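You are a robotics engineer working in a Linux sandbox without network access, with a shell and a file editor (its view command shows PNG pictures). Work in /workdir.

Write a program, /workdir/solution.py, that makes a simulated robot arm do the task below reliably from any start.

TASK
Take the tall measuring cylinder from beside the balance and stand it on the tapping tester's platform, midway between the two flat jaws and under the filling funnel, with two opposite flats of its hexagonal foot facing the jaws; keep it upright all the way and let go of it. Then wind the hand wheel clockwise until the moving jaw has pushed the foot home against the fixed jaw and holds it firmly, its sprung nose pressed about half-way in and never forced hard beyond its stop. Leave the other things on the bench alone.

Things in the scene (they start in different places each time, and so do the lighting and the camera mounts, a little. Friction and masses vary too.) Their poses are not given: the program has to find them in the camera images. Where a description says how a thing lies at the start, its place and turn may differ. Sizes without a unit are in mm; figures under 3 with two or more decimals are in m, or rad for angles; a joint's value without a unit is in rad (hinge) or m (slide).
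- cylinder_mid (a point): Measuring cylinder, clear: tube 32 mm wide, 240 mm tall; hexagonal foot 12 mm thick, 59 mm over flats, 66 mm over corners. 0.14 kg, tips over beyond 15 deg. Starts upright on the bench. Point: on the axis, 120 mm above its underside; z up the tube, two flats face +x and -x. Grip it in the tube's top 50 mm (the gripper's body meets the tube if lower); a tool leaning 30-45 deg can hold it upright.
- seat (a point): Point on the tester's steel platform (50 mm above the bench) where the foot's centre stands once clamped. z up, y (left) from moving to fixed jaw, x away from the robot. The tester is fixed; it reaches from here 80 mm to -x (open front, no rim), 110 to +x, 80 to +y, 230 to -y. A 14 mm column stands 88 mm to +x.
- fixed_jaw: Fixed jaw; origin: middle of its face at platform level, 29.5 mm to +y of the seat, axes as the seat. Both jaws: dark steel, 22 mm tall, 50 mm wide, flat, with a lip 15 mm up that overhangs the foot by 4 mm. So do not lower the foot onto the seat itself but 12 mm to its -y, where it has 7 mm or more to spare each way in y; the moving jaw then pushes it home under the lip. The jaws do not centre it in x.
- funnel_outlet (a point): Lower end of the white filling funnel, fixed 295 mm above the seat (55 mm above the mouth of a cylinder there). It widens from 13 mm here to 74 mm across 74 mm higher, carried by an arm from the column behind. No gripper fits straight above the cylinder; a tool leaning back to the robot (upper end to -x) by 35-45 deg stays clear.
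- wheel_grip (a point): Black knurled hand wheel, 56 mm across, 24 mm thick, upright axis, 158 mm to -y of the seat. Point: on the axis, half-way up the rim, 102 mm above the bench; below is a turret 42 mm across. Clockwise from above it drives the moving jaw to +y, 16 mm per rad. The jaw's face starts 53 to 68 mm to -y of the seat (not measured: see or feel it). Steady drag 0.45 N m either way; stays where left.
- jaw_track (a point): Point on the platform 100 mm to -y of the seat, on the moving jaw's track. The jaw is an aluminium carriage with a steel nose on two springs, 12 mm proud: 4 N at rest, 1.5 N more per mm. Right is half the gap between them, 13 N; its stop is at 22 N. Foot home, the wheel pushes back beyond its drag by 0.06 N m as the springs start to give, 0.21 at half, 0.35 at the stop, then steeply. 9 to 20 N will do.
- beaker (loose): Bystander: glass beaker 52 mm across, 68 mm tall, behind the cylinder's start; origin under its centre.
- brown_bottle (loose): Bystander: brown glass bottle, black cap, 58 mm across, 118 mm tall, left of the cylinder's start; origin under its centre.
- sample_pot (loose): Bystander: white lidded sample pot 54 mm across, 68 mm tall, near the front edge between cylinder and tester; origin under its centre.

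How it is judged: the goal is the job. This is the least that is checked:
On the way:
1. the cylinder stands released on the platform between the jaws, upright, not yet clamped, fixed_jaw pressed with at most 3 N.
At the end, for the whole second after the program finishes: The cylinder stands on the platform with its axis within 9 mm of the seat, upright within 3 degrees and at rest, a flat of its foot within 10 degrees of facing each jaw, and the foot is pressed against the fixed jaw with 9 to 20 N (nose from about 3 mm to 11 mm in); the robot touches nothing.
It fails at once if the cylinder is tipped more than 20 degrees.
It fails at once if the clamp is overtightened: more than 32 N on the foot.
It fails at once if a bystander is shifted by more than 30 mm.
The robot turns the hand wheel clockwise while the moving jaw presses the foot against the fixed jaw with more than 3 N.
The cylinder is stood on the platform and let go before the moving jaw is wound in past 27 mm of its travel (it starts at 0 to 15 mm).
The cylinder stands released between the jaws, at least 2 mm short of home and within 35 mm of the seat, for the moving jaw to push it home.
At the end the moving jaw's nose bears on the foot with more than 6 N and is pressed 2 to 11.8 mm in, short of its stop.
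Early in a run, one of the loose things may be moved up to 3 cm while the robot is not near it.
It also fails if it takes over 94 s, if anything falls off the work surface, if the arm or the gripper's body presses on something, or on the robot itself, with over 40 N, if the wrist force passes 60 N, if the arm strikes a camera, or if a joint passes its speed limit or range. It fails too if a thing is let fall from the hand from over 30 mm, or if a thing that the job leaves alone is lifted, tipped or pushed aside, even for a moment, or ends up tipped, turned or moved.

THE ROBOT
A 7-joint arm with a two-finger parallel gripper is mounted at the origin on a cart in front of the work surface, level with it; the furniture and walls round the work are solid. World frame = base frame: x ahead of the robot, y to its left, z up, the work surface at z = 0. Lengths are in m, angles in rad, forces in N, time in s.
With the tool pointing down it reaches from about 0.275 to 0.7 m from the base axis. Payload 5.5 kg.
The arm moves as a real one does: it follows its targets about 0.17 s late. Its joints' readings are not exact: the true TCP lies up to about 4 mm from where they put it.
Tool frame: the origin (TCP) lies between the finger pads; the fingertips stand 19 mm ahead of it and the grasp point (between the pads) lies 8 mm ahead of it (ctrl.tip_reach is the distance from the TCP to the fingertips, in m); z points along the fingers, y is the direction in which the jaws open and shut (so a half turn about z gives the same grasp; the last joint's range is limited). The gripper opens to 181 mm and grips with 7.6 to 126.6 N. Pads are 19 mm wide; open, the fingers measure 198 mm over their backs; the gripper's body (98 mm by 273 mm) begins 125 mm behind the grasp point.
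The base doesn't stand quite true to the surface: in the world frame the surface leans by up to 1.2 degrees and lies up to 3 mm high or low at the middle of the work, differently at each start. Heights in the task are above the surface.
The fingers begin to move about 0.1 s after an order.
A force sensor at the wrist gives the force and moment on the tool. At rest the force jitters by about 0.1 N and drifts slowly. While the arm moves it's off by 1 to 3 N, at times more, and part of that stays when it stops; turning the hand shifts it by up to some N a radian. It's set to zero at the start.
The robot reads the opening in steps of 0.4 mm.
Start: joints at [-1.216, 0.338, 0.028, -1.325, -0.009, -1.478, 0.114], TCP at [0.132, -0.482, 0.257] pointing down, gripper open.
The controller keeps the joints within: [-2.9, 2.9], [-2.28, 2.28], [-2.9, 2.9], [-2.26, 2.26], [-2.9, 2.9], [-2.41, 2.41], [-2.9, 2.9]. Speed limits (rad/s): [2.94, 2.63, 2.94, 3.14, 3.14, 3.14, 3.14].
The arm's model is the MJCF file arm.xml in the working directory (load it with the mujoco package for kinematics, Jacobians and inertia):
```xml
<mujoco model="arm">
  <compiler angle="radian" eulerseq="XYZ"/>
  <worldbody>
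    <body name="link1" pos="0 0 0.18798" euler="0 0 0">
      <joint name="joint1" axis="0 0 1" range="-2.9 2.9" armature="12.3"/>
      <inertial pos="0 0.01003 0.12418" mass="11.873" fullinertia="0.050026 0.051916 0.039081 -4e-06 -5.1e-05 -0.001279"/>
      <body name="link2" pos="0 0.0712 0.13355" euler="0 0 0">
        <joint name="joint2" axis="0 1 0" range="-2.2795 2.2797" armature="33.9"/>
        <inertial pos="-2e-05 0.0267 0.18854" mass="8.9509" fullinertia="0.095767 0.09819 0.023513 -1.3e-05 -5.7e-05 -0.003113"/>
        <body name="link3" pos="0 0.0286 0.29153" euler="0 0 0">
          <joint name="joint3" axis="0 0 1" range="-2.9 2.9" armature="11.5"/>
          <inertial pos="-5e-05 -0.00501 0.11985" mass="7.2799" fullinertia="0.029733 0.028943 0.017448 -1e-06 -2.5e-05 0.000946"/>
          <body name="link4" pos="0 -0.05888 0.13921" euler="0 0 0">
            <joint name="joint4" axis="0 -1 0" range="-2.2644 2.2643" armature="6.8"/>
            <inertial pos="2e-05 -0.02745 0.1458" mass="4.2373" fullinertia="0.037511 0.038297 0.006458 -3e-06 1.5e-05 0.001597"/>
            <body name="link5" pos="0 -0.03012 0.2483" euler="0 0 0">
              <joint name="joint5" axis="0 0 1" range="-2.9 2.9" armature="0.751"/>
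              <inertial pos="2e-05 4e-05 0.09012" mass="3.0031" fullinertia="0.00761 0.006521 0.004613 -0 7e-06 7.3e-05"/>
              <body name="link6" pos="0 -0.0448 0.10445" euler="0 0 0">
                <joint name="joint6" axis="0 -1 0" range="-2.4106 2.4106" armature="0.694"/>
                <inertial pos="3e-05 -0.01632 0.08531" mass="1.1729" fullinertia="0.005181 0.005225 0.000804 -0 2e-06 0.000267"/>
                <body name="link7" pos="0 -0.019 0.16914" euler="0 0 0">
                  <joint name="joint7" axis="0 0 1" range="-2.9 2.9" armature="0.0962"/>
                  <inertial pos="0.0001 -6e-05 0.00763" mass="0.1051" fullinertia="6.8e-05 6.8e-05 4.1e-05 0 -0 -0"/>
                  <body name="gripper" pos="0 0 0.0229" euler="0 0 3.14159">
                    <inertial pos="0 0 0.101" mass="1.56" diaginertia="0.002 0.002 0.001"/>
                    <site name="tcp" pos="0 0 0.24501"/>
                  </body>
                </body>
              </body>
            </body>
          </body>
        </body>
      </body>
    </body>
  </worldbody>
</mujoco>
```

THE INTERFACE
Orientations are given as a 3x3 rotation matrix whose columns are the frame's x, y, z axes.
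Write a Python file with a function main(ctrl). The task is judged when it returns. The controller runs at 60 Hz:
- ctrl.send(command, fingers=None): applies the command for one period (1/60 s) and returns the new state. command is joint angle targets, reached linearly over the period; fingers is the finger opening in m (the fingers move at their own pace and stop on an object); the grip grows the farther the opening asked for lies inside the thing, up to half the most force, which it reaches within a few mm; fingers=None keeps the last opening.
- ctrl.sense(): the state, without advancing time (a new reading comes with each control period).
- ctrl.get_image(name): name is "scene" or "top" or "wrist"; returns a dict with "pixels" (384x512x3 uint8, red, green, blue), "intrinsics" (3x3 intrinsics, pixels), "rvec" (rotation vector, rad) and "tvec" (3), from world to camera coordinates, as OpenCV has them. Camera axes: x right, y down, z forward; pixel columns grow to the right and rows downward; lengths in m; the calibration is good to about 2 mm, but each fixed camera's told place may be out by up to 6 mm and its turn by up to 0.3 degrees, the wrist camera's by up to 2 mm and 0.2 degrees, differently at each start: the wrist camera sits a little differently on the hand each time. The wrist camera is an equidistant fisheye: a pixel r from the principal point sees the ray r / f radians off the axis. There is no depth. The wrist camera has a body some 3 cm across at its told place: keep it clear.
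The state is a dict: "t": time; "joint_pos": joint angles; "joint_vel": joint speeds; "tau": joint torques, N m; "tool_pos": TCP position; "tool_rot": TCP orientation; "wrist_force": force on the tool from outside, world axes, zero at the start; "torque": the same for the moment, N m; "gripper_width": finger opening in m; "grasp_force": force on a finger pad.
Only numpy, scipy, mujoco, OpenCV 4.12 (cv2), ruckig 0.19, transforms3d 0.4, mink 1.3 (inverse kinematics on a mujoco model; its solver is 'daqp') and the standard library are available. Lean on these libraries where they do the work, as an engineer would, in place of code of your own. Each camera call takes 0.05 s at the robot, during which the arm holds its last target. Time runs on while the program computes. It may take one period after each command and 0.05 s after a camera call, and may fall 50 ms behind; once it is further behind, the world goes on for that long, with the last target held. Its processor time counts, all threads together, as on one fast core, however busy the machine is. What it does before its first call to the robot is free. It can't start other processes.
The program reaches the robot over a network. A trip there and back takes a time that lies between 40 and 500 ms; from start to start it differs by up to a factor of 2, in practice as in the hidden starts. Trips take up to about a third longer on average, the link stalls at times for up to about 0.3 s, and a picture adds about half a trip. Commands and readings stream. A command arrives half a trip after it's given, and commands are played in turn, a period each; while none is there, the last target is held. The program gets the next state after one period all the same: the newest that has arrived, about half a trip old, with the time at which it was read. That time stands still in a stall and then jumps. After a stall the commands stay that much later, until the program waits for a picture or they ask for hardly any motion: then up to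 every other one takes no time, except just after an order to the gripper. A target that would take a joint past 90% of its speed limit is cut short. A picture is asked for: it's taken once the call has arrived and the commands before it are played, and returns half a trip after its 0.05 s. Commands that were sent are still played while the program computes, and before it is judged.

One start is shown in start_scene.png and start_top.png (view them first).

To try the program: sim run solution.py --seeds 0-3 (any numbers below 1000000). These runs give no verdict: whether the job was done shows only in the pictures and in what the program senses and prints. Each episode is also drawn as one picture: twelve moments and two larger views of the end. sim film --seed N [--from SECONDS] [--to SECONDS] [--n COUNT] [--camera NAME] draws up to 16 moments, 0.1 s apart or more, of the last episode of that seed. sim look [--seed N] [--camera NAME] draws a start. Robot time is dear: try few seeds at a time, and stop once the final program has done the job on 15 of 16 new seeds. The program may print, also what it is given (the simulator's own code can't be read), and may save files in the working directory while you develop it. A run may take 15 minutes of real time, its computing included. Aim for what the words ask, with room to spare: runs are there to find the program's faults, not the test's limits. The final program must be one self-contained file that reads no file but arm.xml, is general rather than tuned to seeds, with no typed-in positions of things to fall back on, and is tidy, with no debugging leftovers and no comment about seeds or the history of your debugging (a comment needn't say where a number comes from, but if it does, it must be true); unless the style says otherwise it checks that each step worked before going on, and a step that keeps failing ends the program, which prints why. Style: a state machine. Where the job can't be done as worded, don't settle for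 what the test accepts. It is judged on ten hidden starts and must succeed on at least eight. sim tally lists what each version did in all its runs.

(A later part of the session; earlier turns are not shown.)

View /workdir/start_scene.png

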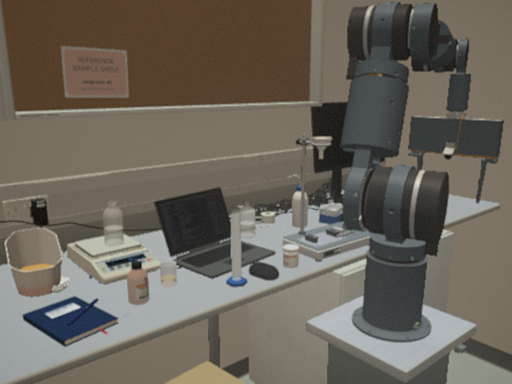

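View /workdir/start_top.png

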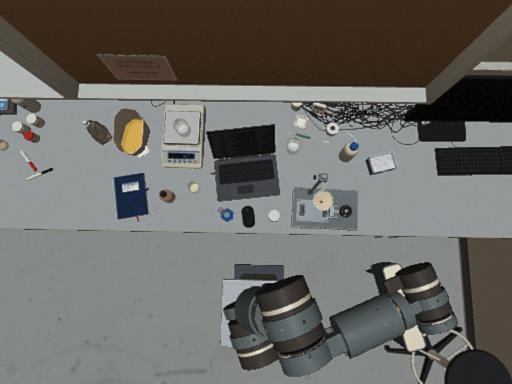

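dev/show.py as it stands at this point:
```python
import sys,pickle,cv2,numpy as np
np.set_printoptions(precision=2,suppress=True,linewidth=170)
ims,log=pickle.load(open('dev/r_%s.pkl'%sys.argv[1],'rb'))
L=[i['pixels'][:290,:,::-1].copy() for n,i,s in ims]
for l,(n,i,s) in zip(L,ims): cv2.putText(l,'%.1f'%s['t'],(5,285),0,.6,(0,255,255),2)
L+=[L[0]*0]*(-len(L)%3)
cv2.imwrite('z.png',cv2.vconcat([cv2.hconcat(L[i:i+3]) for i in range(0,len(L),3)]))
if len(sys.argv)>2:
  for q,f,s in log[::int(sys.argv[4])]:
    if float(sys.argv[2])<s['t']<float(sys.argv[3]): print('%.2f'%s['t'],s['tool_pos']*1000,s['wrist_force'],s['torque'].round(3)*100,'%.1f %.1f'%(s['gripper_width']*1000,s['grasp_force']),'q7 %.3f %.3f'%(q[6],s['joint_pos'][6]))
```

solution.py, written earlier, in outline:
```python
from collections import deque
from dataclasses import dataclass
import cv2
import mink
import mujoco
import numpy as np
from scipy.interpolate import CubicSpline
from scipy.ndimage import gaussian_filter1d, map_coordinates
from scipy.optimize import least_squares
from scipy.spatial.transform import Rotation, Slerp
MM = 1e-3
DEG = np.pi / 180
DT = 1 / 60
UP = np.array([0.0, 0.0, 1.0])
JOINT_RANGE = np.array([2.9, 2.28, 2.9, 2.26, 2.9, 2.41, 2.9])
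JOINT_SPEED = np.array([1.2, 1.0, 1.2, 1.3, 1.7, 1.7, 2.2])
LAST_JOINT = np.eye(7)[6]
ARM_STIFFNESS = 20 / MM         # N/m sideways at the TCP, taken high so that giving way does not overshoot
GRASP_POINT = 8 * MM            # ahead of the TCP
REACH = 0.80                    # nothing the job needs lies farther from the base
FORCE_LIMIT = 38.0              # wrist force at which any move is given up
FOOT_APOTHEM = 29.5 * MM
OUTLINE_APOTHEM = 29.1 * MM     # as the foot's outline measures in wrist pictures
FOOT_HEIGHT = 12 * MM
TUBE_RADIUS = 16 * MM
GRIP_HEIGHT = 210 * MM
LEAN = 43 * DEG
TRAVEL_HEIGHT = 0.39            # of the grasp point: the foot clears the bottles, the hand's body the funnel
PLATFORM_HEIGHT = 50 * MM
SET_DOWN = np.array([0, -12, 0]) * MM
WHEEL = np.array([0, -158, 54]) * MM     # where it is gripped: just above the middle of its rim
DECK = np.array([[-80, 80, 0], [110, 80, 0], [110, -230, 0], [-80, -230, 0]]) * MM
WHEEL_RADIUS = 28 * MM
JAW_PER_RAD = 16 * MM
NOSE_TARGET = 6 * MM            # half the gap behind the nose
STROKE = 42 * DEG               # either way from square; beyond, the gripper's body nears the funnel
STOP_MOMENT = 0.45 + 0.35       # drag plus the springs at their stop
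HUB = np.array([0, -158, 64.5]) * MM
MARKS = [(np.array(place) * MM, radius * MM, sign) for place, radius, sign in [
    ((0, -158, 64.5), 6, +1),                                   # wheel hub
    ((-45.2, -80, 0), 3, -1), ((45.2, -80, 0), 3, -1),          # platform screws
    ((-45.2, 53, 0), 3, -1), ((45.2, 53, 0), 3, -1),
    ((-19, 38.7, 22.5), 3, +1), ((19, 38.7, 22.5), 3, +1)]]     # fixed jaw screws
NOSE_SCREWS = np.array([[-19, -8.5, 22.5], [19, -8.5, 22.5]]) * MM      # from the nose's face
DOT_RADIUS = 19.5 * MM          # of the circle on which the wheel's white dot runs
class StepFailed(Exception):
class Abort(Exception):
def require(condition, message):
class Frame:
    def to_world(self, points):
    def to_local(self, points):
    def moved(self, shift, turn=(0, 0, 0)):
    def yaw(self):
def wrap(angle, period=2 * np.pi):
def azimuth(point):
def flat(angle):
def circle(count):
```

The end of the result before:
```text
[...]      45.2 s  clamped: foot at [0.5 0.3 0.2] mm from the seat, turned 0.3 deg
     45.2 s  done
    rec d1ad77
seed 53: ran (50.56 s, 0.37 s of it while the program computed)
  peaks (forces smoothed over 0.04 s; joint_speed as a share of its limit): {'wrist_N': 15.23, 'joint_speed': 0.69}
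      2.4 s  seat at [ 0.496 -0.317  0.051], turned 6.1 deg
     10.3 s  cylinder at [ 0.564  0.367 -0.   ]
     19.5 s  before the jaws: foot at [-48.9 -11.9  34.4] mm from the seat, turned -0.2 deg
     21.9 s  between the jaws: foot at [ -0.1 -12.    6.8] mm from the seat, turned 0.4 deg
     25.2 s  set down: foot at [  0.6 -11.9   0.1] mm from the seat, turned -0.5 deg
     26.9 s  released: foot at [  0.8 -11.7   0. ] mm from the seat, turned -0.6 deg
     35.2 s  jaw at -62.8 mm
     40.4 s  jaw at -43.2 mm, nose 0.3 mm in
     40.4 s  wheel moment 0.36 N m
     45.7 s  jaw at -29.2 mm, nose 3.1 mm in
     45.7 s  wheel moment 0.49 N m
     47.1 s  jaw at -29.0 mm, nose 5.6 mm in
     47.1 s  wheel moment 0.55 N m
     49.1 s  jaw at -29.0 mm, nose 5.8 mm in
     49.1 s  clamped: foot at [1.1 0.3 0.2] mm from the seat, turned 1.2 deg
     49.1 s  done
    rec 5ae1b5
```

```bash
cd /workdir; cat > dev/audit.py <<'E'
import sys,pickle,glob; sys.path.insert(0,'.')
import solution as S
from solution import *
np.set_printoptions(precision=2,suppress=True,linewidth=200)
for k in sys.argv[1:]:
    ims,log=pickle.load(open(f'dev/r_{k}.pkl','rb')); T=np.array([s['t'] for q,f,s in log]); F=np.array([np.linalg.norm(s['wrist_force']) for q,f,s in log]); W=np.array([s['gripper_width'] for q,f,s in log]); G=np.array([s['grasp_force'] for q,f,s in log]); Q=np.array([q for q,f,s in log])
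    tube=(W<.04); wheel=(W>.05)&(W<.06)&(T>ims[7][2]['t']); near=np.convolve(tube|wheel,np.ones(15),'same')>0
    print(k,'free %.1f carry %.1f down %.1f wheel %.1f'%(F[~near].max(),F[tube&(T<ims[5][2]['t'])].max(),F[tube].max(),F[wheel].max()),'tubeW',np.ptp(W[tube&(G>60)]).round(4),'qmargin',(JOINT_RANGE-np.abs(Q)).min(0))
    s=spot_tester(View(ims[0][1],False)); out=[];nose=[];dot=[]
    for i,(n,im,st) in enumerate(ims):
        if i in(0,2,3): continue
        v=View(im,True); s=fit_tester(v,search_tester(v,s) if i in(1,8) else s,.8*DEG if i==1 else .1*DEG)
        r=[v.spot_map(s,*m,.002,m[1]/12).max() if v.shows(s.to_world(m[0])) else np.nan for m in MARKS]; out.append(r)
        if i>8:
            y=find_nose(v,s); nose.append(sum(v.spot_map(s,p+[0,y,0],.003,1,.0015,.00025).max() for p in NOSE_SCREWS))
            a=find_dot(v,s); ring=gaussian_filter1d(v.sample(v.grey,s.to_world(HUB+DOT_RADIUS*flat(a+np.arange(720)*.5*DEG))),8,mode='wrap'); dot.append(ring[0]/max(np.median(ring)*1.8,ring[50:-50].max()))
    print('   marks survey',np.array(out[0])*100,'min',np.nanmin(out,0)*100,'nose',np.round(min(nose),3),'dot',np.round(min(dot),2))
E
python dev/audit.py 5980bd 44c14a d6eeaf 26bac7 74f2d9 6ff3f7 8ba202 d1ad77 5ae1b5; python - <<'E'
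import pickle,numpy as np
np.set_printoptions(precision=2,suppress=True,linewidth=200)
ims,log=pickle.load(open('/workdir/dev/r_5ae1b5.pkl','rb'))
for q,f,s in log[120:620:20]: print(round(s['t'],1),q,s['tool_pos'])
E
python dev/show.py 74f2d9 33 48 15
```

View /workdir/z.png

```text
5980bd free 5.8 carry 5.4 down 5.6 wheel 11.7 tubeW 0.0 qmargin [1.68 1.44 2.6  0.38 1.94 0.8  0.08]
   marks survey [26.9   9.81  7.88  9.33  6.68  8.96  7.  ] min [26.37  9.81  6.67  3.62  3.3   3.87  3.45] nose 0.224 dot 2.13
44c14a free 4.1 carry 11.8 down 11.8 wheel 13.0 tubeW 0.0 qmargin [1.68 1.28 2.6  0.57 1.92 0.76 0.19]
   marks survey [31.05 14.87 11.28 13.47  7.82 11.99 10.42] min [30.92 14.77 10.56  6.38  6.11  5.63  5.72] nose 0.305 dot 3.13
d6eeaf free 3.4 carry 4.5 down 6.2 wheel 13.5 tubeW 0.0 qmargin [1.68 1.55 2.6  0.46 1.91 0.93 0.08]
   marks survey [28.6  14.23  9.75 13.38  9.58 12.21  9.59] min [26.58 14.23  9.75  5.51  4.96  5.53  5.04] nose 0.316 dot 1.91
26bac7 free 5.1 carry 5.6 down 6.1 wheel 14.3 tubeW 0.0 qmargin [1.68 1.26 2.6  0.49 1.93 0.72 0.22]
   marks survey [28.33 13.05 11.57 11.61  3.5   9.54  8.21] min [26.43 13.05 11.12  5.55  3.5   5.28  4.5 ] nose 0.26 dot 2.05
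74f2d9 free 3.5 carry 11.2 down 11.2 wheel 22.8 tubeW 0.0 qmargin [1.68 1.42 2.6  0.31 1.98 0.78 0.08]
   marks survey [24.87 13.65  9.75 13.18 10.23 11.58  9.28] min [24.37 13.26  6.36  4.42  3.32  3.79  4.17] nose 0.277 dot 2.15
6ff3f7 free 3.4 carry 14.9 down 14.9 wheel 17.1 tubeW 0.0 qmargin [1.68 1.43 2.6  0.3  1.99 0.79 0.08]
   marks survey [27.87 15.1  11.17 14.4   9.79 12.63  9.31] min [27.87 15.1  11.17  4.74  6.15  4.29  4.78] nose 0.299 dot 2.75
8ba202 free 3.7 carry 10.0 down 10.0 wheel 13.6 tubeW 0.0 qmargin [1.68 1.36 2.6  0.32 1.98 0.73 0.08]
   marks survey [28.66 12.5   9.32 12.28  9.58 11.7   8.27] min [28.66 12.5   9.32  5.52  5.42  5.59  5.21] nose 0.286 dot 2.92
d1ad77 free 3.9 carry 20.5 down 20.5 wheel 23.9 tubeW 0.0 qmargin [1.68 1.37 2.6  0.22 1.96 0.81 0.09]
   marks survey [26.3  13.06 10.56 12.24  7.12 11.25  8.98] min [25.76 13.06 10.56  5.44  3.28  5.46  3.44] nose 0.275 dot 1.9
5ae1b5 free 3.3 carry 3.1 down 6.1 wheel 22.0 tubeW 0.0 qmargin [1.68 1.37 2.6  0.52 2.   0.71 0.08]
   marks survey [27.13 12.96  8.4  12.29  8.27 10.28  7.91] min [27.13 12.96  8.4   5.19  5.28  4.9   4.59] nose 0.268 dot 2.15
2.3 [-0.94  0.19 -0.3  -1.72  0.87 -1.13  1.54] [ 0.4  -0.34  0.27]
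2.8 [-0.91  0.13 -0.3  -1.73  0.83 -1.14  1.6 ] [ 0.4  -0.34  0.27]
3.1 [-0.75 -0.09 -0.3  -1.74  0.67 -1.15  1.9 ] [ 0.4  -0.31  0.31]
3.4 [-0.62 -0.21 -0.3  -1.73  0.55 -1.16  2.11] [ 0.39 -0.25  0.38]
3.8 [-0.61 -0.21 -0.3  -1.72  0.55 -1.16  2.11] [ 0.39 -0.24  0.39]
4.1 [-0.58 -0.21 -0.3  -1.72  0.53 -1.16  2.12] [ 0.39 -0.24  0.4 ]
4.4 [-0.49 -0.21 -0.3  -1.72  0.51 -1.16  2.15] [ 0.4  -0.22  0.4 ]
4.8 [-0.34 -0.21 -0.3  -1.71  0.46 -1.15  2.19] [ 0.41 -0.19  0.39]
5.1 [-0.16 -0.19 -0.3  -1.68  0.42 -1.16  2.23] [ 0.43 -0.14  0.4 ]
5.4 [ 0.05 -0.14 -0.3  -1.63  0.38 -1.17  2.27] [ 0.46 -0.08  0.4 ]
5.8 [ 0.23 -0.05 -0.3  -1.54  0.37 -1.21  2.29] [0.48 0.   0.39]
6.1 [ 0.39  0.08 -0.3  -1.41  0.38 -1.25  2.3 ] [0.5  0.09 0.39]
6.4 [ 0.51  0.22 -0.3  -1.25  0.41 -1.32  2.31] [0.52 0.18 0.39]
6.8 [ 0.58  0.34 -0.3  -1.08  0.44 -1.38  2.32] [0.53 0.26 0.39]
7.1 [ 0.62  0.43 -0.3  -0.96  0.46 -1.43  2.34] [0.54 0.33 0.39]
7.4 [ 0.64  0.46 -0.3  -0.91  0.47 -1.45  2.35] [0.54 0.36 0.39]
7.8 [ 0.64  0.46 -0.3  -0.91  0.47 -1.46  2.35] [0.54 0.37 0.38]
8.2 [ 0.64  0.46 -0.3  -0.91  0.47 -1.46  2.35] [0.54 0.37 0.38]
8.6 [ 0.64  0.44 -0.3  -0.98  0.47 -1.4   2.34] [0.54 0.37 0.38]
8.9 [ 0.64  0.34 -0.3  -1.25  0.5  -1.16  2.29] [0.54 0.37 0.36]
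9.2 [ 0.62  0.26 -0.3  -1.54  0.61 -0.9   2.18] [0.54 0.36 0.32]
9.6 [ 0.6   0.23 -0.3  -1.68  0.73 -0.76  2.06] [0.54 0.34 0.28]
9.9 [ 0.6   0.23 -0.3  -1.7   0.75 -0.74  2.05] [0.54 0.33 0.26]
10.3 [ 0.6   0.23 -0.3  -1.7   0.75 -0.74  2.05] [0.54 0.33 0.26]
10.7 [ 0.6   0.25 -0.3  -1.7   0.76 -0.73  2.03] [0.54 0.33 0.27]
33.19 [ 480.25 -501.88  157.31] [ 0.84 -1.81  0.6 ] [ 0.3  1.4 -3.1] 76.1 0.0 q7 -2.819 -2.820
33.44 [ 477.76 -498.96  137.11] [ 0.78 -0.99  0.03] [ 2.4  4.  -4. ] 76.1 0.0 q7 -2.818 -2.820
33.69 [ 477.56 -497.63  122.01] [ 0.52 -1.88 -0.56] [ 2.9  3.4 -3.5] 76.1 0.0 q7 -2.818 -2.820
33.94 [ 477.78 -497.72  119.14] [ 0.65 -1.89 -0.02] [ 2.2  3.1 -3.6] 76.1 0.0 q7 -2.818 -2.818
34.11 [ 477.75 -497.69  118.99] [ 0.6  -1.71 -0.02] [ 3.1  3.8 -4.9] 76.1 0.0 q7 -2.818 -2.818
34.45 [ 477.67 -497.63  118.9 ] [ 0.48 -1.69 -0.03] [ 1.7  3.6 -3.6] 76.1 0.0 q7 -2.818 -2.818
34.69 [ 477.93 -497.47  118.89] [1.85 0.09 0.79] [ 42.8 -23.8 -16.3] 55.5 63.3 q7 -2.818 -2.818
34.95 [ 477.93 -497.47  118.9 ] [ 1.54 -0.31  0.37] [ 35.9 -20.8 -15.9] 55.5 63.3 q7 -2.818 -2.818
35.19 [ 477.93 -497.47  118.89] [ 1.4  -0.48  0.42] [ 37.6 -21.9 -16.1] 55.5 63.3 q7 -2.817 -2.818
35.30 [ 477.93 -497.47  118.9 ] [ 1.54 -0.46  0.52] [ 37.4 -20.8 -16.2] 55.5 63.3 q7 -2.793 -2.818
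35.70 [ 477.89 -497.5   118.91] [ 6.33  3.21 -1.31] [ 129.4 -145.1   47.9] 55.5 63.3 q7 -2.714 -2.809
35.94 [ 477.89 -497.5   118.91] [ 6.03  3.27 -1.22] [ 127.4 -148.1   50.1] 55.5 63.3 q7 -2.571 -2.764
36.19 [ 477.9  -497.51  118.91] [ 6.61  3.08 -1.27] [ 125.2 -155.6   50.8] 55.5 63.3 q7 -2.376 -2.658
36.44 [ 477.91 -497.5   118.91] [ 7.11  2.61 -2.09] [ 118.2 -168.1   51.6] 55.5 63.3 q7 -2.156 -2.491
36.70 [ 477.92 -497.51  118.91] [ 7.12  1.78 -2.1 ] [ 109.1 -185.    50.8] 55.5 63.3 q7 -1.940 -2.277
36.94 [ 477.94 -497.52  118.91] [ 8.49  2.54 -1.66] [  94.5 -203.    48.6] 55.5 63.3 q7 -1.761 -2.064
37.20 [ 477.95 -497.52  118.91] [ 8.67  1.47 -2.44] [  77.8 -220.6   47.3] 55.5 63.3 q7 -1.638 -1.856
37.45 [ 477.96 -497.53  118.92] [ 9.42  0.48 -2.08] [  61.9 -232.1   46.7] 55.5 63.3 q7 -1.579 -1.701
37.69 [ 477.98 -497.56  118.91] [ 8.06  2.53 -1.63] [ 103.  -189.8   46.4] 55.5 63.3 q7 -1.568 -1.610
37.95 [ 477.98 -497.56  118.91] [ 7.46  2.46 -1.67] [ 100.5 -191.3   46.8] 55.5 63.3 q7 -1.568 -1.573
38.34 [ 477.98 -497.56  118.92] [ 7.69  2.31 -1.77] [  99.8 -192.4   48.3] 55.5 63.3 q7 -1.568 -1.569
38.59 [ 477.36 -498.02  119.04] [-0.76 -1.49 -0.09] [ 1.8  4.8 -2.4] 73.9 0.0 q7 -1.568 -1.567
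38.83 [ 477.34 -498.03  119.05] [-0.78 -1.46  0.02] [ 3.1  4.  -4.6] 76.1 0.0 q7 -1.698 -1.569
39.09 [ 477.34 -498.03  119.04] [-0.77 -1.69 -0.83] [ 3.   3.7 -4.2] 76.1 0.0 q7 -2.156 -1.747
39.34 [ 477.34 -498.03  119.05] [-0.38 -2.25 -0.43] [ 3.4  4.1 -3.5] 76.1 0.0 q7 -2.644 -2.207
39.59 [ 477.35 -498.03  119.04] [ 0.27 -2.17 -0.09] [ 2.2  4.5 -2.1] 76.1 0.0 q7 -2.817 -2.651
39.83 [ 477.34 -498.03  119.04] [ 0.78 -1.55  0.04] [ 3.3  2.6 -2.9] 76.1 0.0 q7 -2.818 -2.802
40.08 [ 477.34 -498.03  119.04] [ 0.57 -1.41 -0.08] [ 2.7  3.9 -3.3] 76.1 0.0 q7 -2.818 -2.816
40.34 [ 477.34 -498.03  119.04] [ 0.64 -1.44 -0.04] [ 2.5  3.1 -2.3] 76.1 0.0 q7 -2.818 -2.817
40.59 [ 477.84 -497.75  119.03] [20.84  9.08  1.17] [ 308.8 -569.4    7.1] 55.5 63.5 q7 -2.818 -2.818
40.84 [ 477.86 -497.74  119.03] [19.72  7.98  1.19] [ 264.2 -523.8    4.3] 55.5 63.3 q7 -2.818 -2.818
41.09 [ 477.86 -497.73  119.03] [19.62  8.07  1.28] [ 262.1 -522.5    4.2] 55.5 63.3 q7 -2.818 -2.818
41.33 [ 477.86 -497.73  119.03] [19.57  7.88  1.1 ] [ 262.4 -521.9    4.5] 55.5 63.3 q7 -2.817 -2.818
41.59 [ 477.86 -497.73  119.03] [19.64  8.1   1.04] [ 262.2 -523.     5.1] 55.5 63.3 q7 -2.816 -2.818
41.84 [ 477.86 -497.74  119.03] [19.62  7.91  1.03] [ 262.6 -522.7    5. ] 55.5 63.3 q7 -2.816 -2.818
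42.09 [ 477.87 -497.73  119.03] [19.7   7.99  1.02] [ 262.4 -522.3    4.6] 55.5 63.3 q7 -2.816 -2.818
42.23 [ 477.86 -497.73  119.03] [19.73  7.86  1.11] [ 262.6 -521.6    4.4] 55.5 63.3 q7 -2.816 -2.818
42.58 [ 477.86 -497.73  119.03] [19.73  7.9   1.03] [ 262.2 -522.4    4.8] 55.5 63.3 q7 -2.816 -2.818
42.84 [ 477.9  -497.7   119.04] [16.02  3.6  -0.13] [ 143.6 -420.9   -7.1] 55.5 63.3 q7 -2.815 -2.818
43.09 [ 477.92 -497.67  119.  ] [13.86  1.39  4.73] [  84.3 -365.4  -13.6] 55.5 63.3 q7 -2.815 -2.818
43.33 [ 477.93 -497.67  118.96] [13.03  1.06 10.07] [  71.8 -350.6  -16. ] 55.5 63.3 q7 -2.815 -2.818
43.59 [ 477.93 -497.67  118.96] [13.2   1.07  9.88] [  71.9 -351.3  -16.8] 55.5 63.3 q7 -2.815 -2.818
43.83 [ 477.93 -497.67  118.96] [13.22  1.07 10.05] [  72.5 -351.   -16.1] 55.5 63.3 q7 -2.815 -2.818
44.08 [ 477.93 -497.67  118.96] [13.27  1.02  9.75] [  71.6 -350.2  -15. ] 55.5 63.3 q7 -2.815 -2.818
44.33 [ 477.93 -497.66  118.96] [13.25  1.01  9.87] [  71.2 -350.6  -15.6] 55.5 63.3 q7 -2.815 -2.818
44.59 [ 477.93 -497.67  118.96] [13.23  1.26  9.67] [  72.3 -351.3  -15.9] 55.5 63.3 q7 -2.815 -2.818
44.84 [ 477.93 -497.67  118.96] [13.3   1.02  9.96] [  71.7 -350.8  -15.9] 55.5 63.3 q7 -2.815 -2.818
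45.08 [ 477.93 -497.66  118.96] [13.33  1.02 10.07] [  72.3 -350.8  -16.3] 55.5 63.3 q7 -2.806 -2.818
45.33 [ 477.93 -497.67  118.96] [13.    0.79 10.05] [  64.7 -342.1   51.9] 55.5 63.3 q7 -2.734 -2.806
45.58 [ 477.92 -497.67  118.96] [12.62  0.32  9.54] [  57.2 -335.    53.5] 55.5 63.3 q7 -2.578 -2.728
45.84 [ 477.91 -497.68  118.96] [12.44  0.09  9.51] [  42.4 -319.1   52.2] 55.5 63.3 q7 -2.365 -2.562
46.08 [ 477.9  -497.69  118.96] [12.17 -0.13  9.89] [  32.6 -298.4   49.7] 55.5 63.3 q7 -2.150 -2.357
46.33 [ 477.88 -497.69  118.96] [10.45 -0.74  9.31] [  27.6 -274.3   47.5] 55.5 63.3 q7 -1.988 -2.148
46.59 [ 477.86 -497.69  118.96] [10.05 -0.39  9.92] [  29.  -256.3   53.8] 55.5 63.3 q7 -1.911 -1.989
46.83 [ 477.86 -497.69  118.96] [ 9.53 -0.62  9.55] [  29.4 -248.3   56.8] 55.5 63.3 q7 -1.900 -1.920
47.08 [ 477.86 -497.69  118.96] [ 9.59 -0.32  9.75] [  29.7 -246.7   59.3] 55.5 63.3 q7 -1.900 -1.906
47.48 [ 477.86 -497.69  118.96] [ 9.66 -0.41  9.61] [  30.7 -246.5   59.5] 55.5 63.3 q7 -1.896 -1.905
47.74 [ 477.86 -497.69  118.96] [ 9.83 -0.25 10.15] [  29.4 -245.8   62.8] 55.5 63.3 q7 -1.838 -1.897
47.98 [ 477.85 -497.69  118.96] [ 9.2  -0.31  9.46] [  31.4 -238.4   64.9] 55.5 63.3 q7 -1.744 -1.835
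```

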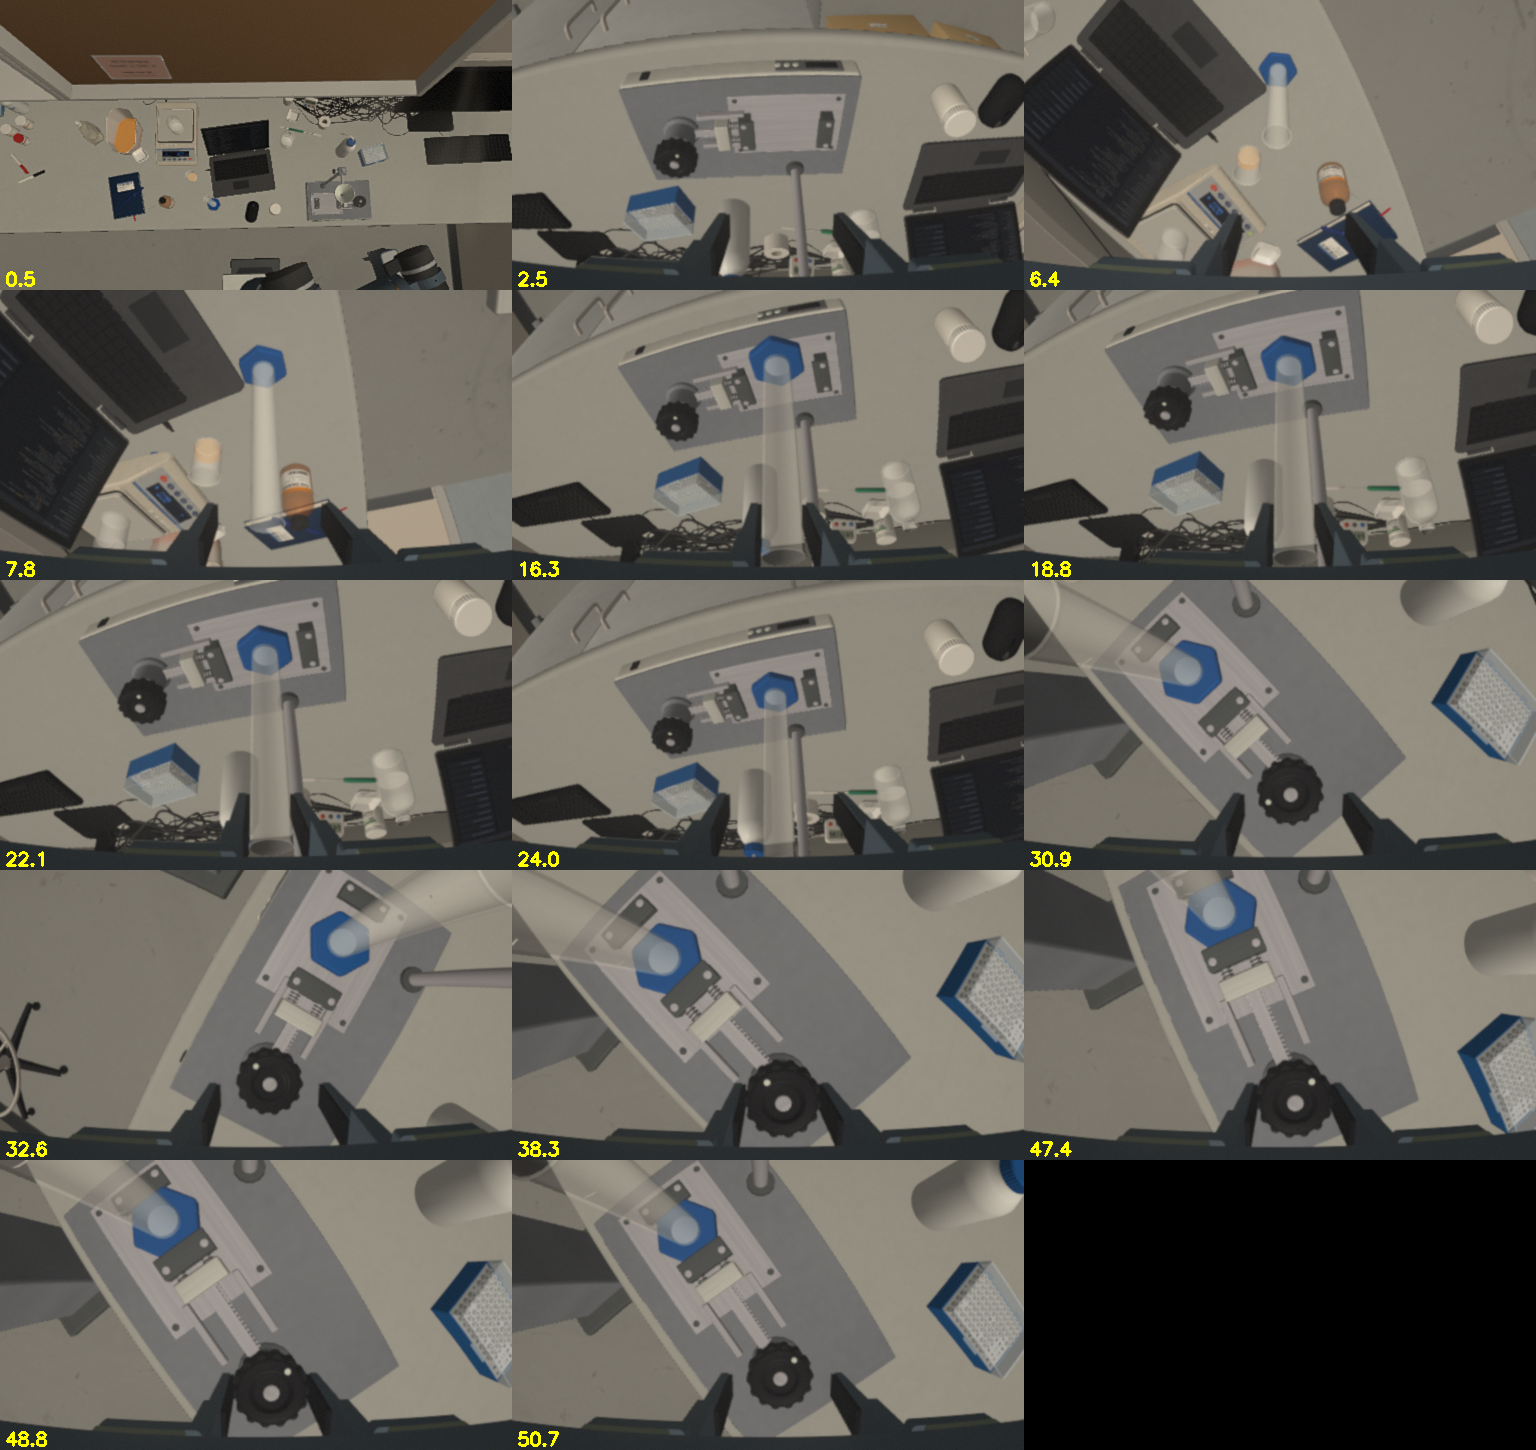

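```bash
cd /workdir; python dev/show.py d1ad77 8.7 10.5 3; python dev/show.py 6ff3f7 8.7 10.3 4
```

```text
8.74 [476.69 142.11 213.37] [-0.49 -0.18 -0.28] [-81.6  79.9  -2.3] 79.9 0.0 q7 1.545 1.547
8.79 [477.03 142.32 213.18] [-0.26  0.01 -0.17] [-82.4  80.6  -1.9] 79.9 0.0 q7 1.545 1.546
8.84 [477.26 142.42 213.22] [-0.29  0.01 -0.1 ] [-82.2  80.1  -1.9] 79.9 0.0 q7 1.545 1.545
8.89 [477.41 142.44 213.3 ] [-0.47 -0.16 -0.13] [-82.3  80.8  -1.4] 79.9 0.0 q7 1.545 1.545
8.93 [477.48 142.45 213.33] [-0.35 -0.17 -0.15] [-81.1  80.4  -1.6] 79.9 0.0 q7 1.545 1.545
8.99 [477.52 142.45 213.35] [-0.35  0.09 -0.08] [-81.5  81.   -2.2] 79.9 0.0 q7 1.545 1.545
9.04 [477.53 142.45 213.35] [-0.31  0.08 -0.09] [-82.3  81.4  -2.4] 79.9 0.0 q7 1.545 1.545
9.09 [477.54 142.45 213.35] [-0.18 -0.2  -0.2 ] [-82.5  81.4  -2.3] 79.9 0.0 q7 1.545 1.545
9.14 [477.53 142.45 213.34] [-0.37 -0.1   0.02] [-81.5  80.   -2.8] 79.9 0.0 q7 1.545 1.545
9.19 [477.53 142.45 213.34] [-0.32 -0.21 -0.06] [-82.4  81.4  -0.7] 79.9 0.0 q7 1.545 1.545
9.24 [477.53 142.45 213.34] [-0.3  -0.01 -0.01] [-82.2  81.4  -1.8] 77.6 0.0 q7 1.545 1.545
9.29 [477.53 142.45 213.34] [-0.13  0.02 -0.13] [-82.6  81.9  -1.5] 69.8 0.0 q7 1.545 1.545
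9.33 [477.53 142.45 213.34] [-0.39 -0.21 -0.24] [-82.5  81.8  -1. ] 61.5 0.0 q7 1.545 1.545
9.39 [477.51 142.45 213.29] [-0.38 -0.1  -0.09] [-82.   81.4  -1.8] 49.5 0.0 q7 1.545 1.545
9.43 [477.49 142.45 213.16] [-0.2  -0.18 -0.22] [-81.3  80.7  -2. ] 40.5 0.0 q7 1.545 1.545
9.49 [477.49 142.43 213.  ] [ 1.02 -1.07  2.17] [-66.5  34.9 -21.2] 31.1 63.5 q7 1.545 1.545
9.54 [477.5  142.43 212.98] [ 0.28 -1.11  7.9 ] [  3.4 -34.8 -21.2] 31.1 63.3 q7 1.545 1.545
9.58 [477.5  142.43 212.98] [ 0.33 -0.95  7.67] [  1.3 -33.8 -20.7] 31.1 63.3 q7 1.545 1.545
9.63 [477.5  142.43 212.98] [ 0.22 -0.96  7.72] [  2.3 -33.8 -21.3] 31.1 63.3 q7 1.545 1.545
9.69 [477.5  142.43 212.98] [ 0.44 -1.12  7.58] [  1.9 -33.4 -20.7] 31.1 63.3 q7 1.545 1.545
9.74 [477.5  142.43 212.98] [ 0.32 -1.09  7.71] [  2.4 -34.7 -20.7] 31.1 63.3 q7 1.545 1.545
9.79 [477.5  142.43 212.98] [ 0.31 -1.21  7.72] [  2.4 -34.4 -21.3] 31.1 63.3 q7 1.545 1.545
9.84 [477.5  142.43 212.98] [ 0.13 -1.19  7.58] [  1.7 -33.5 -21.4] 31.1 63.3 q7 1.545 1.545
9.88 [477.5  142.43 212.98] [ 0.15 -1.01  7.48] [  2.3 -34.  -21.3] 31.1 63.3 q7 1.547 1.545
9.94 [477.5  142.43 212.98] [ 0.29 -0.94  7.65] [  1.7 -33.4 -20.8] 31.1 63.3 q7 1.551 1.545
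9.99 [477.5  142.43 212.98] [ 0.14 -0.86  7.73] [  2.6 -33.  -20.8] 31.1 63.3 q7 1.559 1.545
10.00 [477.5  142.43 212.98] [ 0.31 -1.11  7.68] [  1.8 -34.6 -22. ] 31.1 63.3 q7 1.572 1.545
10.00 [477.5  142.43 212.98] [ 0.31 -1.11  7.68] [  1.8 -34.6 -22. ] 31.1 63.3 q7 1.589 1.545
10.00 [477.5  142.43 212.98] [ 0.31 -1.11  7.68] [  1.8 -34.6 -22. ] 31.1 63.3 q7 1.610 1.545
10.00 [477.5  142.43 212.98] [ 0.31 -1.11  7.68] [  1.8 -34.6 -22. ] 31.1 63.3 q7 1.636 1.545
10.24 [477.05 143.8  212.94] [ 0.26 -2.23 11.95] [   9.5 -117.9  -34.9] 31.1 63.3 q7 1.666 1.551
10.29 [476.99 143.87 212.91] [ 0.48 -3.18 17.62] [  60.8 -203.6  -52.3] 31.1 63.3 q7 1.698 1.552
10.34 [476.91 143.83 212.9 ] [ 1.25 -3.23 20.22] [  95.9 -259.   -58.8] 31.1 63.3 q7 1.734 1.554
10.38 [476.59 143.62 212.92] [ 4.79 -1.05 17.69] [  99.4 -311.7  -66.5] 31.1 63.4 q7 1.770 1.558
10.44 [475.51 142.86 213.15] [ 1.27 -0.59  0.  ] [-84.6  30.6 -19.6] 31.1 63.3 q7 1.808 1.569
10.49 [473.92 142.67 214.41] [-0.85 -0.52 -3.65] [-113.3  114.4   -0.5] 31.1 63.3 q7 1.845 1.585
8.71 [482.18 104.48 216.46] [-0.06  0.24  0.18] [-82.1  75.3   0. ] 79.9 0.0 q7 1.523 1.524
8.78 [482.43 104.5  216.52] [-0.24  0.27  0.1 ] [-81.1  76.4   0.7] 79.9 0.0 q7 1.523 1.523
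8.84 [482.54 104.48 216.55] [0.07 0.14 0.17] [-82.5  76.1   0.5] 79.9 0.0 q7 1.523 1.523
8.91 [482.57 104.47 216.55] [-0.05 -0.07  0.02] [-82.   75.6   0.1] 79.9 0.0 q7 1.523 1.523
8.97 [482.57 104.48 216.54] [-0.26  0.04  0.17] [-81.8  76.3   0.4] 79.9 0.0 q7 1.523 1.523
9.04 [482.56 104.48 216.54] [-0.22  0.14  0.25] [-82.2  77.2   0.1] 79.9 0.0 q7 1.523 1.523
9.11 [482.56 104.48 216.53] [-0.28  0.04  0.22] [-82.1  76.7   0.9] 79.9 0.0 q7 1.523 1.523
9.18 [482.55 104.48 216.53] [-0.2   0.14  0.3 ] [-82.4  76.    0.7] 71.3 0.0 q7 1.523 1.523
9.24 [482.55 104.48 216.52] [-0.29 -0.03  0.29] [-82.1  76.4   0.9] 58.1 0.0 q7 1.523 1.523
9.31 [482.55 104.48 216.52] [-0.25  0.04  0.2 ] [-82.2  76.1   0.4] 43.9 0.0 q7 1.523 1.523
9.38 [482.52 104.52 216.52] [-0.82  0.95 -0.33] [-66.  114.9  18.8] 31.5 40.9 q7 1.523 1.523
9.43 [482.5  104.43 216.44] [-0.33  0.17  2.24] [-50.2  57.5   7. ] 31.1 63.2 q7 1.523 1.523
9.51 [482.56 104.51 216.41] [-0.71  0.31  5.26] [-12.9  19.2   9.9] 31.1 63.2 q7 1.523 1.523
9.57 [482.58 104.57 216.4 ] [-0.68  0.43  6.27] [-0.4  4.3 10.1] 31.1 63.2 q7 1.523 1.523
9.64 [482.58 104.58 216.4 ] [-0.74  0.32  6.27] [-3.1  4.6 10.3] 31.1 63.2 q7 1.523 1.523
9.71 [482.58 104.58 216.4 ] [-0.59  0.29  6.21] [-3.5  4.6  9.4] 31.1 63.2 q7 1.523 1.523
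9.78 [482.58 104.58 216.4 ] [-0.58  0.36  6.19] [-3.5  4.7  9.2] 31.1 63.2 q7 1.524 1.523
9.84 [482.58 104.58 216.4 ] [-0.68  0.19  6.25] [-3.9  4.3  9.2] 31.1 63.2 q7 1.530 1.523
9.91 [482.58 104.58 216.4 ] [-0.72  0.35  6.22] [-3.1  4.9  9.5] 31.1 63.2 q7 1.541 1.523
9.97 [482.57 104.64 216.4 ] [-0.52  0.12  5.87] [-14.8   4.9   6.4] 31.1 63.2 q7 1.559 1.523
10.04 [482.5  104.99 216.39] [ 0.57 -1.18  3.59] [-90.2 -12.1 -26.2] 31.1 63.2 q7 1.583 1.524
10.11 [481.96 105.06 216.32] [ 2.27 -0.42 12.86] [  14.9 -213.3  -41.2] 31.1 63.2 q7 1.613 1.534
10.18 [480.07 104.9  217.43] [-0.03 -0.13 -2.88] [-112.9  104.3    1.3] 31.1 63.2 q7 1.649 1.551
10.24 [478.96 105.36 222.34] [-1.04  0.38 -2.73] [-104.4  103.5    6.1] 31.1 63.2 q7 1.688 1.572
```

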